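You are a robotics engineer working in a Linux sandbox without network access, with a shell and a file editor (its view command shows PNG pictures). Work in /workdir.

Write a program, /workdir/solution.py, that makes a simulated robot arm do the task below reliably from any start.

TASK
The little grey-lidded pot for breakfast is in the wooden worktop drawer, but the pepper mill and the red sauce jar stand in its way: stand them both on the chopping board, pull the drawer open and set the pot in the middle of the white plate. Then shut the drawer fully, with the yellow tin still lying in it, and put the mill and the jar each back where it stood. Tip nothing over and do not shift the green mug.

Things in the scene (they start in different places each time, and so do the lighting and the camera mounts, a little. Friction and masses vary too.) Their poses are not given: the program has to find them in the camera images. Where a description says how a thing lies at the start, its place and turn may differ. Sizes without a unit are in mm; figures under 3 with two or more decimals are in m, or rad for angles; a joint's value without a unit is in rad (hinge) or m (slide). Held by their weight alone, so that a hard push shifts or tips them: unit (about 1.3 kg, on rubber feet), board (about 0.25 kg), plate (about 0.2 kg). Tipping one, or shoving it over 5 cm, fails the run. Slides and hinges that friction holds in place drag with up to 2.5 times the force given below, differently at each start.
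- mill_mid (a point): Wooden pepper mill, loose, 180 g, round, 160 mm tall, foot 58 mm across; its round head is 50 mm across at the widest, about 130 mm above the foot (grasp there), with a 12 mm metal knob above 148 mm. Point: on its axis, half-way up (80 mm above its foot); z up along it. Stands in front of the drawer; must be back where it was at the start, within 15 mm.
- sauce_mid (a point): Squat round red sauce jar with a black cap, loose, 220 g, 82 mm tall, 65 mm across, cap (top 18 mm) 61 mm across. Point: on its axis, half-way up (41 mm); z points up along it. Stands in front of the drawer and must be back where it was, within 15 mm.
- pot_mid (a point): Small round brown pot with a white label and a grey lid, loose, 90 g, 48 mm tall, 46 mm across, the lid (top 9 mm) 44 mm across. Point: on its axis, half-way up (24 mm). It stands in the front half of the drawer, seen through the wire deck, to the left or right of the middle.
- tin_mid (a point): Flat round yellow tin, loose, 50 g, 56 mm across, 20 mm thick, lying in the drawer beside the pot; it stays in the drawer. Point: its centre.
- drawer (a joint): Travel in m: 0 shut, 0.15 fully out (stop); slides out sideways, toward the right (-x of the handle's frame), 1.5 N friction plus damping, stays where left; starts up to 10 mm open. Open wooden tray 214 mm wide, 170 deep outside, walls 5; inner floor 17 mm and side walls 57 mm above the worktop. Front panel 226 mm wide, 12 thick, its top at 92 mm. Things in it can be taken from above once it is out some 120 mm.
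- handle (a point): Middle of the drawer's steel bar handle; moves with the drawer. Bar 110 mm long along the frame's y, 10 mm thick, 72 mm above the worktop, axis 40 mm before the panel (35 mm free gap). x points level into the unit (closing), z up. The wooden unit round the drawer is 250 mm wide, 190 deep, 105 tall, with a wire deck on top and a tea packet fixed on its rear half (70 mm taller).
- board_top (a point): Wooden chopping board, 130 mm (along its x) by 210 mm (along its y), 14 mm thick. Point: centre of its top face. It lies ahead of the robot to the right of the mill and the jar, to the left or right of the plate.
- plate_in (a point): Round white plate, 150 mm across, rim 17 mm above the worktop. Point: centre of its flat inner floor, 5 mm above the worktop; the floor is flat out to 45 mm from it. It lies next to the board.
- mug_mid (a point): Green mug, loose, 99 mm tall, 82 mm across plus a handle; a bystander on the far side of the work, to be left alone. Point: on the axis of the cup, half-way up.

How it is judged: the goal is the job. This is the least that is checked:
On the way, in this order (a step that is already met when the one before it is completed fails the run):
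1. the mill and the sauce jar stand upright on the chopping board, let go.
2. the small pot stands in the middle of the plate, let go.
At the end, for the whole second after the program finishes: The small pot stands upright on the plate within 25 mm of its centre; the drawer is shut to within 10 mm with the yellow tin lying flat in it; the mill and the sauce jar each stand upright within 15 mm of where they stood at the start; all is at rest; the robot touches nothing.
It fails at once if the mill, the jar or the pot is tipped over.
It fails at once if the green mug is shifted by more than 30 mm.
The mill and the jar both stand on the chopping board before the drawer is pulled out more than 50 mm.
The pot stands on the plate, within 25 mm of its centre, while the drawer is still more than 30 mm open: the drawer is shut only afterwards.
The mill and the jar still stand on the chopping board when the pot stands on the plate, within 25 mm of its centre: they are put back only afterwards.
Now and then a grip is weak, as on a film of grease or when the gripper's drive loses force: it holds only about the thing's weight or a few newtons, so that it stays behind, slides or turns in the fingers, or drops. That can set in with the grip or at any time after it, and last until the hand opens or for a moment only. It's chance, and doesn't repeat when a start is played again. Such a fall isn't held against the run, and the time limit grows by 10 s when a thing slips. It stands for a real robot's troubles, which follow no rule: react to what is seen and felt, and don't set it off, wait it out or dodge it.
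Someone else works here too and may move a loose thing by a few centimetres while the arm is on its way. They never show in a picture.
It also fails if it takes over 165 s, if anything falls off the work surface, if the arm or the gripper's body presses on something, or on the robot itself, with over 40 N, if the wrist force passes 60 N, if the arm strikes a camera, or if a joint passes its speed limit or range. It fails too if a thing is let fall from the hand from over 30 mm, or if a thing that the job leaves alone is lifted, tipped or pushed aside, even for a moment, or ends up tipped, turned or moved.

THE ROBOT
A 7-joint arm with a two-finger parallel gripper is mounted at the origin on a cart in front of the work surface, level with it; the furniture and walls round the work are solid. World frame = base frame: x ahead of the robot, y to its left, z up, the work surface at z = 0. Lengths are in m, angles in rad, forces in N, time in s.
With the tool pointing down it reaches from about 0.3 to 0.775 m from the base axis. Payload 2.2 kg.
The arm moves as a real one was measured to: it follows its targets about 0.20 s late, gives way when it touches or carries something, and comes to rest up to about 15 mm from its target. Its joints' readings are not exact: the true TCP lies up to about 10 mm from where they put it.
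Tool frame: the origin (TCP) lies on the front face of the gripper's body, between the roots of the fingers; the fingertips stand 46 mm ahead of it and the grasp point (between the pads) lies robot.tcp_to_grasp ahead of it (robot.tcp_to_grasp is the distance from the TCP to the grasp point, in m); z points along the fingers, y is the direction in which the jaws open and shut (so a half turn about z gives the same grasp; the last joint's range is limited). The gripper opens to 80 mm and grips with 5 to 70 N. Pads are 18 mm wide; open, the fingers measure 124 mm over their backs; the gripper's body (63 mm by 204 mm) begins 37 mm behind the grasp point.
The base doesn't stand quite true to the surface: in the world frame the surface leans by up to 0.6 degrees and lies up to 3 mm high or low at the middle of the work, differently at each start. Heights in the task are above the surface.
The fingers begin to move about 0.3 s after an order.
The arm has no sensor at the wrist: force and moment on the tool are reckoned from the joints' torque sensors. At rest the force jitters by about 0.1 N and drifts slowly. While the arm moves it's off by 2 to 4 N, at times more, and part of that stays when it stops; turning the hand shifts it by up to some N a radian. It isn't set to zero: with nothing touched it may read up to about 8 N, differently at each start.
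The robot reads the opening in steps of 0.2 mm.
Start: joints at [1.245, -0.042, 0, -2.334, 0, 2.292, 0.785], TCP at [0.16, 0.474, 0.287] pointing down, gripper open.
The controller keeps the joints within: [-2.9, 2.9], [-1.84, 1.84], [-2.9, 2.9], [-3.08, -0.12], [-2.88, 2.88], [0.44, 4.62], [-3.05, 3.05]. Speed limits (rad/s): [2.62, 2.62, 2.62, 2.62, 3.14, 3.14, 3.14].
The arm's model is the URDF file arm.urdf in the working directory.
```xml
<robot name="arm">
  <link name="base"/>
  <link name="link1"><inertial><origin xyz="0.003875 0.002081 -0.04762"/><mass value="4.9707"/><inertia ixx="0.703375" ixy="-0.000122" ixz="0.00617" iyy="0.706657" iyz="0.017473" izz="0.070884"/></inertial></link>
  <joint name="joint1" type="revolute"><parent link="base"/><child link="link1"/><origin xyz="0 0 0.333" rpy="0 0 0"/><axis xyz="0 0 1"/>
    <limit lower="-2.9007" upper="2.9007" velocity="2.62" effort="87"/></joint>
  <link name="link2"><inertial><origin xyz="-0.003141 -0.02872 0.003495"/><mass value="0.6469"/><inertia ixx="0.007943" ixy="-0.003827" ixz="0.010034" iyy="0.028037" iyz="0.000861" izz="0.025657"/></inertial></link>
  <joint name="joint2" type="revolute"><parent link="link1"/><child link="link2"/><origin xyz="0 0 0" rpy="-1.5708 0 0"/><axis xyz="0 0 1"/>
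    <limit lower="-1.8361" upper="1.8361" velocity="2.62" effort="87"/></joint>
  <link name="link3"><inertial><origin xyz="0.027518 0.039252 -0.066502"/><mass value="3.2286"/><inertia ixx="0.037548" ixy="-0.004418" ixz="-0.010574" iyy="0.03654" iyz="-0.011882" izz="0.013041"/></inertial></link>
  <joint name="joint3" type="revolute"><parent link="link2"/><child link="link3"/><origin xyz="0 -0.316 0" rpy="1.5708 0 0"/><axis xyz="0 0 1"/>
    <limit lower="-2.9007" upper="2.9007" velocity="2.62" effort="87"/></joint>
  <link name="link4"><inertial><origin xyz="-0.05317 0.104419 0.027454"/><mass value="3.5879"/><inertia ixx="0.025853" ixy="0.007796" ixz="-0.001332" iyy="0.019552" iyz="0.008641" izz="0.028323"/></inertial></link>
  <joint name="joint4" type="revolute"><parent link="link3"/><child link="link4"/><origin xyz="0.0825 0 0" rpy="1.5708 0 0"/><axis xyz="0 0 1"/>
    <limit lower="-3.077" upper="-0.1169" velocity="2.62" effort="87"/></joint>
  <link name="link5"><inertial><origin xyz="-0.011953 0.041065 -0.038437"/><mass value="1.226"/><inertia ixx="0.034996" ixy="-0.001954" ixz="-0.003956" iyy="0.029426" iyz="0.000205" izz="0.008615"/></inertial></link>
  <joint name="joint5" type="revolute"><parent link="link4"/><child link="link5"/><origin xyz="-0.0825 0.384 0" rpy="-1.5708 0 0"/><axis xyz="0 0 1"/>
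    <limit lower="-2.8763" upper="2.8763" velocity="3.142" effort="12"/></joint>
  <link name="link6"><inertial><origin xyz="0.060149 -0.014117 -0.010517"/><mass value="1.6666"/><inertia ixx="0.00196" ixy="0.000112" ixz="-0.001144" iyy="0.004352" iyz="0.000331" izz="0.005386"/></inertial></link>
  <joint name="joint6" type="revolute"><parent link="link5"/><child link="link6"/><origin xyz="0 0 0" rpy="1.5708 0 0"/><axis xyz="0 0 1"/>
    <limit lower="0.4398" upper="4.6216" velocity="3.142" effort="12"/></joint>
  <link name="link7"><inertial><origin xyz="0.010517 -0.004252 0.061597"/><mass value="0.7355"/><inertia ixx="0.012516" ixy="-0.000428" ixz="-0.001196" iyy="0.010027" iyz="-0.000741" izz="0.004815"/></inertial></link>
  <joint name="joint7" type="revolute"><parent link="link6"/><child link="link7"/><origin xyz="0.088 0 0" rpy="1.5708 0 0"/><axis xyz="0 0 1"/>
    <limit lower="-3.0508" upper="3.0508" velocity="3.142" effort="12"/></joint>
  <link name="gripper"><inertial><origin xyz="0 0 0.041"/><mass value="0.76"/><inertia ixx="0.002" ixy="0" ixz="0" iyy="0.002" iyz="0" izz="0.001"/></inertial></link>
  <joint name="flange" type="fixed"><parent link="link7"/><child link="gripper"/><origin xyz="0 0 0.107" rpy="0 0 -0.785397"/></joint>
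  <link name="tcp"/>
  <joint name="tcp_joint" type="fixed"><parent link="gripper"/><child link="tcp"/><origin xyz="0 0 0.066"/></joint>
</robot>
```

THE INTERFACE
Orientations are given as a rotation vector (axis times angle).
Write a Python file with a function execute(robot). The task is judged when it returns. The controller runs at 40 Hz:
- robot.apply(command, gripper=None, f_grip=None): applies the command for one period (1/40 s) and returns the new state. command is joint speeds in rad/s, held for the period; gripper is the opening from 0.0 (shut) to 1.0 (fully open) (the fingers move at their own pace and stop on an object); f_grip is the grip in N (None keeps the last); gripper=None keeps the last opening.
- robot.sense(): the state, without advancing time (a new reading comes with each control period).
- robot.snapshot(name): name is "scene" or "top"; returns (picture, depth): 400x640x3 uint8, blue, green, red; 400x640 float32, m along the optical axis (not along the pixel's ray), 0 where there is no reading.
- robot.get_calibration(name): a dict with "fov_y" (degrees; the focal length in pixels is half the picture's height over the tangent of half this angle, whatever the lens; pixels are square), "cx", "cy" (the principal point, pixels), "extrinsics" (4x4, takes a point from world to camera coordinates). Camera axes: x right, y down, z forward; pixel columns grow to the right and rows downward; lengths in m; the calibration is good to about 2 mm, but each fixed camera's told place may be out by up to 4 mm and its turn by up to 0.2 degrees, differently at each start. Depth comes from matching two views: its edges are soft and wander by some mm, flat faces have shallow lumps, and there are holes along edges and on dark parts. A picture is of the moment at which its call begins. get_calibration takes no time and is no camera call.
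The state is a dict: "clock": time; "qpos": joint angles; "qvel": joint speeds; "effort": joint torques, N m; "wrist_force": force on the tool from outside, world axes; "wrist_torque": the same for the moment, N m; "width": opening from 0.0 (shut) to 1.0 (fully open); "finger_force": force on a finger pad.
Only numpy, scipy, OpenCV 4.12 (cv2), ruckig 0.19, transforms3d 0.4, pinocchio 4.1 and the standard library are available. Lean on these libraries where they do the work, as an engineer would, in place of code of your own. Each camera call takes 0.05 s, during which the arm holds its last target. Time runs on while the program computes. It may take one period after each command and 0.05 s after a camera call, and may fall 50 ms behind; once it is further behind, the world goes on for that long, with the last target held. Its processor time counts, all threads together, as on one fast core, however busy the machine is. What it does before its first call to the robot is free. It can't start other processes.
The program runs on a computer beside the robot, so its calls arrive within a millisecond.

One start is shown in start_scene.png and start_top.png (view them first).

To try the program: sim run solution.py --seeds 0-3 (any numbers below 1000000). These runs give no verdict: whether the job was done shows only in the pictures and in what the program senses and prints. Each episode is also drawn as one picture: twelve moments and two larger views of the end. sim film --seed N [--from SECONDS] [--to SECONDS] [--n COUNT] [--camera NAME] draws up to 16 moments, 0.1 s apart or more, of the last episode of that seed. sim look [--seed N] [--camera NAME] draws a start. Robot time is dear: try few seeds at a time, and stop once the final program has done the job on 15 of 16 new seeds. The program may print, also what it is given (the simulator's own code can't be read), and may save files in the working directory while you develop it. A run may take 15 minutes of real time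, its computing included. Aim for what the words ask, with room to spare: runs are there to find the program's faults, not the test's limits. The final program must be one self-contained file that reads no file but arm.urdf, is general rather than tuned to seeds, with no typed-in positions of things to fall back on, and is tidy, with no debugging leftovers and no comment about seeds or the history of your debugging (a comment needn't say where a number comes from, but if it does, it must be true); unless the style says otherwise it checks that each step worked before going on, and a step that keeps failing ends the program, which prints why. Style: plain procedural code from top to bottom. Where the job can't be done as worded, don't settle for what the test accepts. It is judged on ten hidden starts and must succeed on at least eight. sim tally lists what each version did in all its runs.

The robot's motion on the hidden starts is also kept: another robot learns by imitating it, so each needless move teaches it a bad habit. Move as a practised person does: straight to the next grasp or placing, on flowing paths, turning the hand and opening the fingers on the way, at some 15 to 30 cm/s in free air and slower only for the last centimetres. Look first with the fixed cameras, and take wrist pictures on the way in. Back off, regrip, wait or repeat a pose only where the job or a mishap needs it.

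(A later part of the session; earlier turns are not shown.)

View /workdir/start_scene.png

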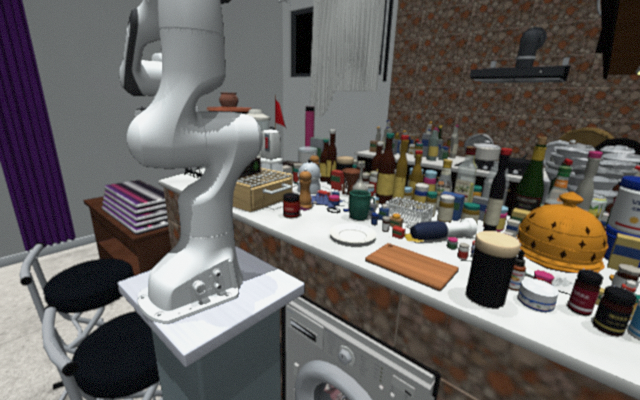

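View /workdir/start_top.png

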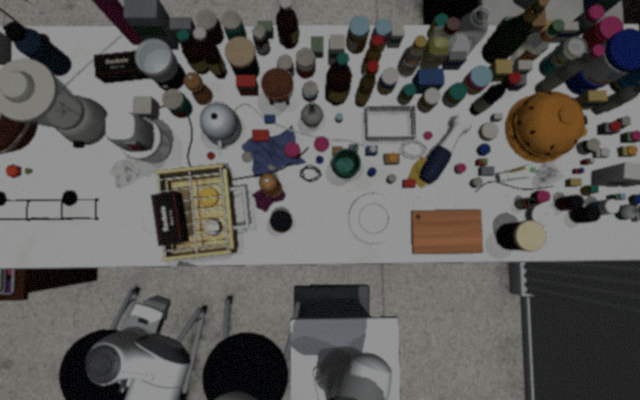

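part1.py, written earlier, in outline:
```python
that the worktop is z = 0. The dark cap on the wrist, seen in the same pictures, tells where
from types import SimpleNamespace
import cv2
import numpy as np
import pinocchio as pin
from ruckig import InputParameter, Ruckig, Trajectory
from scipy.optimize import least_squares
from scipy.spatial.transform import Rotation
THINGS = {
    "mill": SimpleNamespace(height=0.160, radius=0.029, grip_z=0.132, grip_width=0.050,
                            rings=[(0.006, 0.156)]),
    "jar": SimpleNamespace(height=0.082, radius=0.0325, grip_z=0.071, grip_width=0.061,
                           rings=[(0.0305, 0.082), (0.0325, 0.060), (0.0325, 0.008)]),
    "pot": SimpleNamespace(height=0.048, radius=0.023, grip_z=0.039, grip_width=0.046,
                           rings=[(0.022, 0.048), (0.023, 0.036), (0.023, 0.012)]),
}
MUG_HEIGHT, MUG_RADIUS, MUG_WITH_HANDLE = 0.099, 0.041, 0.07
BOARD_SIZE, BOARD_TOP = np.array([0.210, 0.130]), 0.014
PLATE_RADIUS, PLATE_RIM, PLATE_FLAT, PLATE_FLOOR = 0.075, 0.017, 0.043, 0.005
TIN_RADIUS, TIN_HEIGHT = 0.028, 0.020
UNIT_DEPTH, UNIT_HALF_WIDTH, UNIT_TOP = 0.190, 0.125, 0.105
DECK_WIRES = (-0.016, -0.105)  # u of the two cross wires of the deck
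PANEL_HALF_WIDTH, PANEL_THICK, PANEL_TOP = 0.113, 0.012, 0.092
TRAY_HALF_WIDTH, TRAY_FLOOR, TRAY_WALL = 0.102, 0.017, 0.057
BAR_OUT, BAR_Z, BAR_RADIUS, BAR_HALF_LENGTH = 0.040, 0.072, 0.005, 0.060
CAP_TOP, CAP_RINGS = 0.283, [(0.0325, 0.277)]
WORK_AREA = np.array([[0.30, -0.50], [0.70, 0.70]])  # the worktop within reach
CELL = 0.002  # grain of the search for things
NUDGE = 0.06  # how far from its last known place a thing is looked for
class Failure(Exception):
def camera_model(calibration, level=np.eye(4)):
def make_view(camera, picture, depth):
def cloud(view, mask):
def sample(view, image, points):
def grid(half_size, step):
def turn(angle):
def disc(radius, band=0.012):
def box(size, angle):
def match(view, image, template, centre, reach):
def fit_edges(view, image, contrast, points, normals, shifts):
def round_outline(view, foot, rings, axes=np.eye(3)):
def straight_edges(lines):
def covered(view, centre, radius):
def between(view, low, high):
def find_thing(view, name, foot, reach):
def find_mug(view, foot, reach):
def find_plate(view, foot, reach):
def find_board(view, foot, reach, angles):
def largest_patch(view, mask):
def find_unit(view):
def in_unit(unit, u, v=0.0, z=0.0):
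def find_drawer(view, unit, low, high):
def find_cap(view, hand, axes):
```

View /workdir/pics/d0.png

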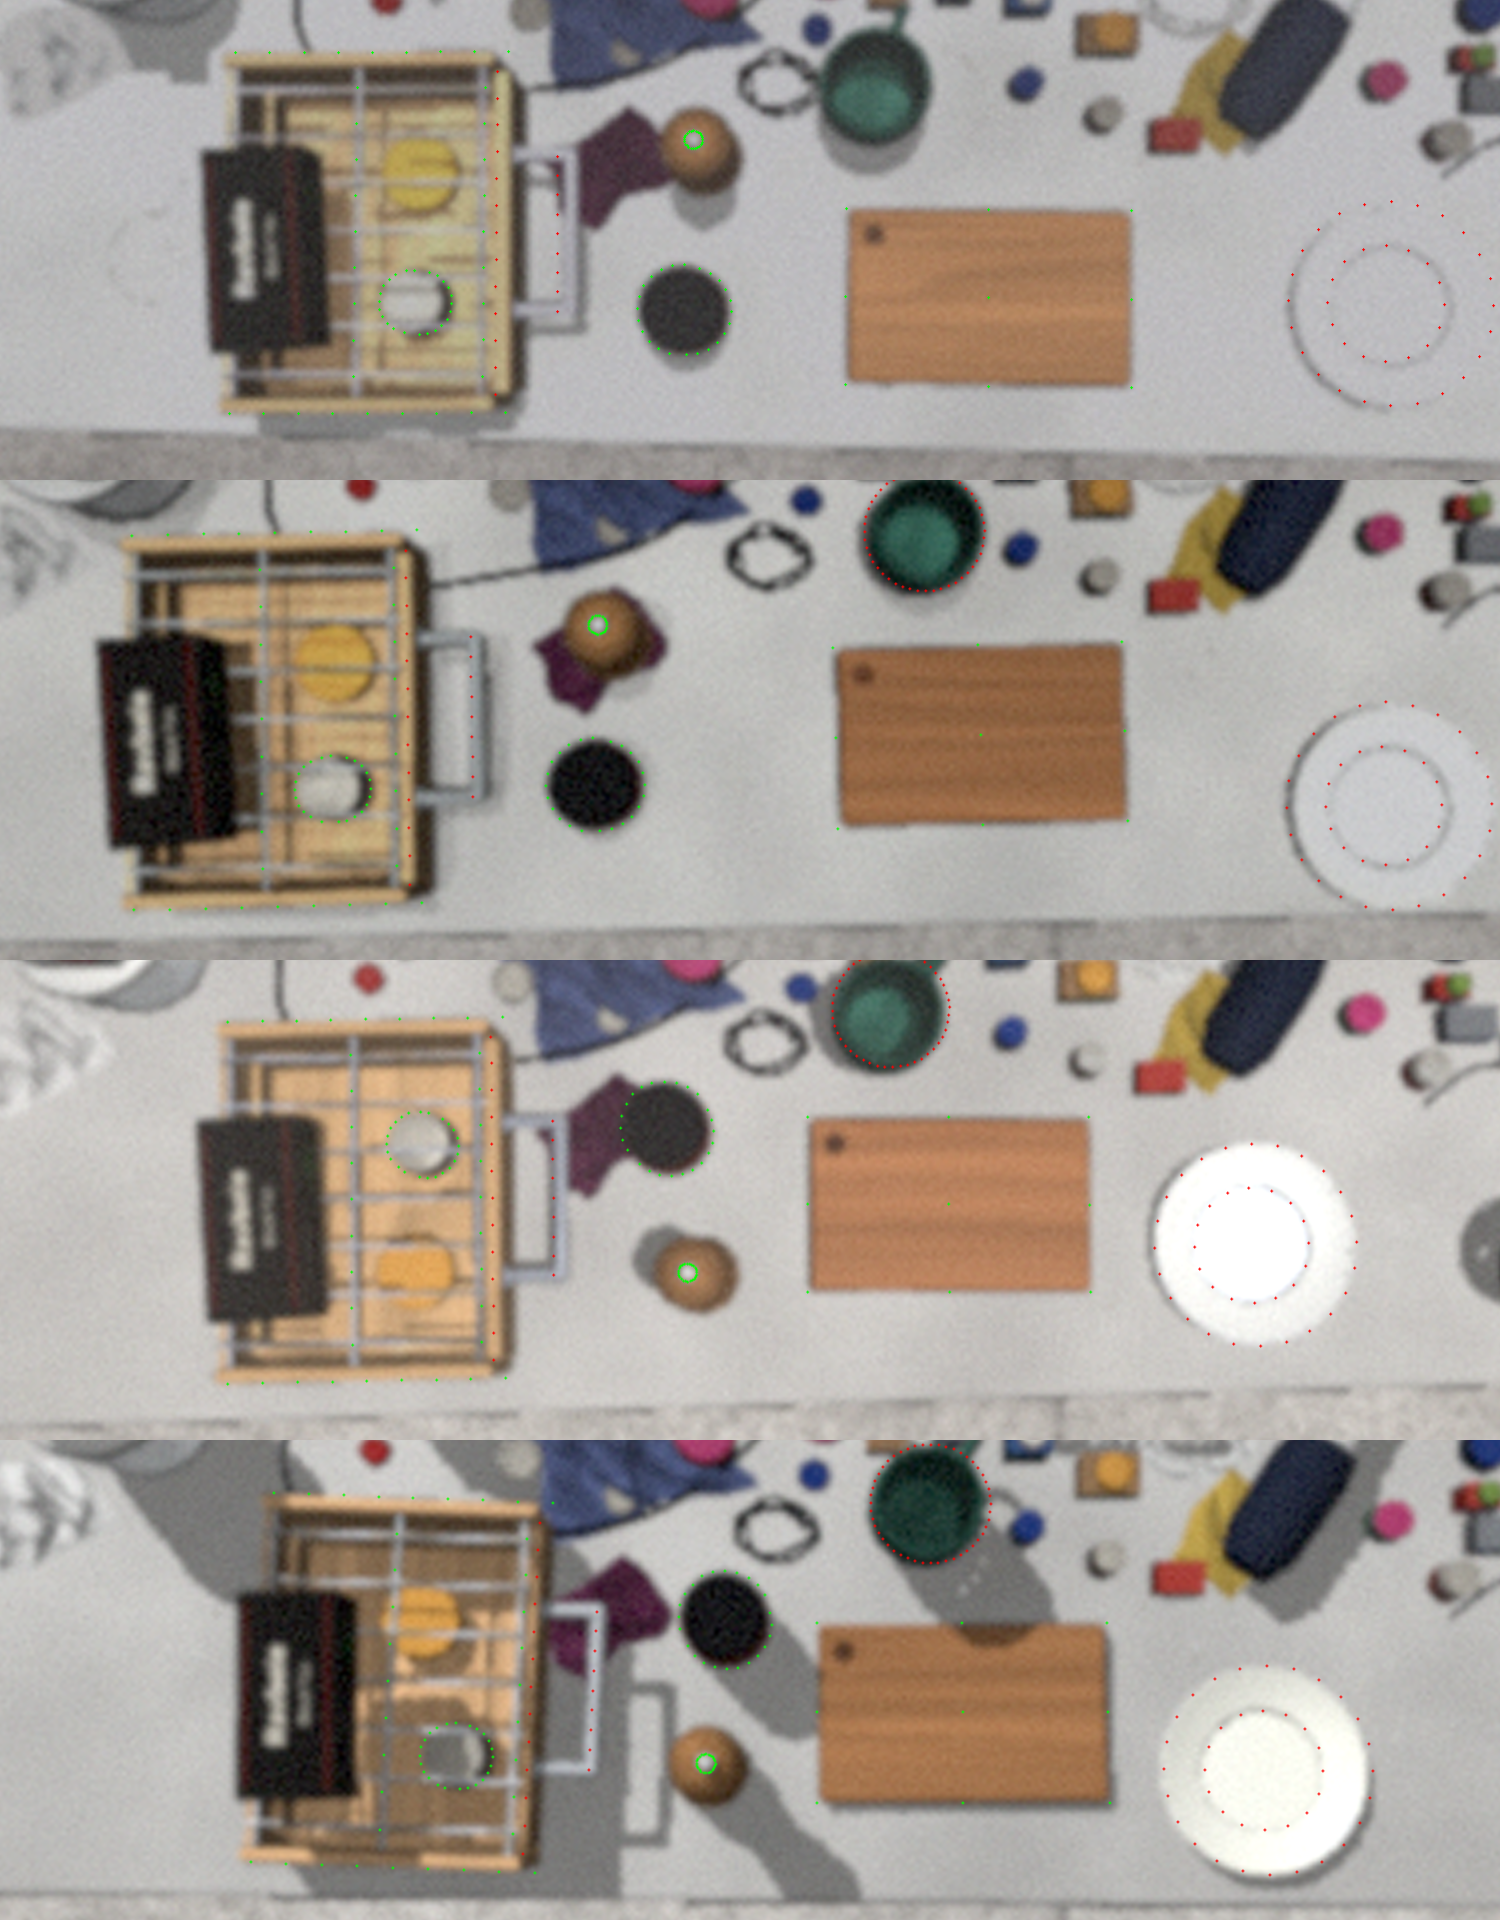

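```bash
cd /workdir; cat > t2.py <<'E'
import pickle,glob,time
from part1 import *
np.set_printoptions(suppress=True,linewidth=200,precision=1)
rows=[]
for f in sorted(glob.glob('data/cap_*.pkl')):
    d=pickle.load(open(f,'rb'));im,dep=d['top'][0];im=np.mean([x[0] for x in d['top']],0)
    lv=level_worktop(d['top_cal'],dep);cam=camera_model(d['top_cal'],lv);v=make_view(cam,im,dep)
    u=find_unit(v)
    us=np.arange(-.22,.07,.00025)
    def prof(img,z,vs): return sample(v,img,np.array([[in_unit(u,a,b,z) for a in us] for b in vs])).mean(0)
    w=prof(v.warmth,.103,np.linspace(-.1,.1,30));sm=lambda a,s:cv2.GaussianBlur(a[None],(0,0),s)[0]
    def arg(a,lo,hi): m=(us>lo)&(us<hi);return us[m][a[m].argmax()]*1e3
    wall=prof(v.warmth,.105,[-.12,.12]);wl=prof(v.light,.105,[-.12,.12])
    h=prof(v.warmth,.072,np.linspace(-.045,.045,20));pl=prof(v.light,.092,np.r_[np.linspace(-.1,.1,30)]);ps=prof(v.warmth,.006,np.linspace(-.04,.04,20))
    rb=prof(v.warmth*(v.light*3+.2),.092,np.linspace(-.1,.1,30))
    print(f[9:-4],np.array([arg(-w,-.025,-.005),arg(-w,-.12,-.09),arg(np.gradient(sm(wall,4)),-.22,-.18),arg(-np.gradient(sm(wl,4)),-.02,.0),arg(-sm(h,10),.015,.06)-40,arg(-np.gradient(sm(pl,4)),-.015,.01),arg(-np.gradient(sm(rb,4)),-.015,.01),arg(-np.gradient(sm(ps,4)),-.025,.01)]))
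    im_=np.full((160,len(us),3),255,'u1')
    for a,c,s in((h,(0,0,255),1500),(pl,(0,0,0),90),(rb,(0,160,0),300)):
        cv2.polylines(im_,[np.c_[np.arange(len(us)),120-a*s].astype(int)],0,c)
    for x in range(0,len(us),40): cv2.line(im_,(x,150 if x!=880 else 0),(x,160),(255,0,0))
    rows.append(im_[:,700:])
cv2.imwrite('pics/pr.png',np.hstack([np.vstack(rows[i:i+4]) for i in(0,4,8)]))
E
python3 t2.py; OPENBLAS_NUM_THREADS=1 python3 t1.py | grep -E '^[0-9]'
```

View /workdir/pics/pr.png

```text
0.06982 [ -18.5 -104.  -197.2  -10.7   -0.2    0.     0.8   -4.5]
0.07355 [ -18.  -104.  -197.5  -11.    -6.2   -6.5   -6.   -13.2]
0.08220 [ -18.2 -103.5 -198.   -10.5   -5.    -4.7   -4.2   -9. ]
0.08736 [ -17.7 -104.  -197.2  -11.    -8.5   -7.5   -6.7  -12.2]
0.09161 [ -18.5 -103.2 -198.2  -11.2   -7.7   -7.    -6.7  -13.2]
0.09397 [ -18.2 -103.5 -198.   -10.7   -1.2   -1.     0.3   -6.5]
0.09580 [ -17.5 -104.  -198.2  -10.2   -3.7   -3.7   -3.5   -7.7]
0.09623 [ -18.2 -104.5 -198.5  -10.2   -9.5   -8.7   -8.2  -15.2]
0.09749 [ -18.  -104.  -197.2  -11.    -9.2   -9.    -8.5  -13.2]
0.10058 [ -17.2 -104.  -197.7  -10.2   -1.7   -1.7   -0.7   -7.5]
0.10065 [ -18.2 -103.5 -197.2  -12.    -2.2   -2.    -1.5   -5. ]
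0.10440 [ -18.  -103.5 -197.2  -11.    -5.    -4.5   -4.    -8.5]
0.26292578200000005
0.25192088199999996
0.705417588
0.4341168500000001
0.23779399000000012
0.2266633589999998
0.20646933300000025
0.23409601300000027
0.18596348500000026
0.1776422689999997
0.3186946559999999
0.18639338699999985
```

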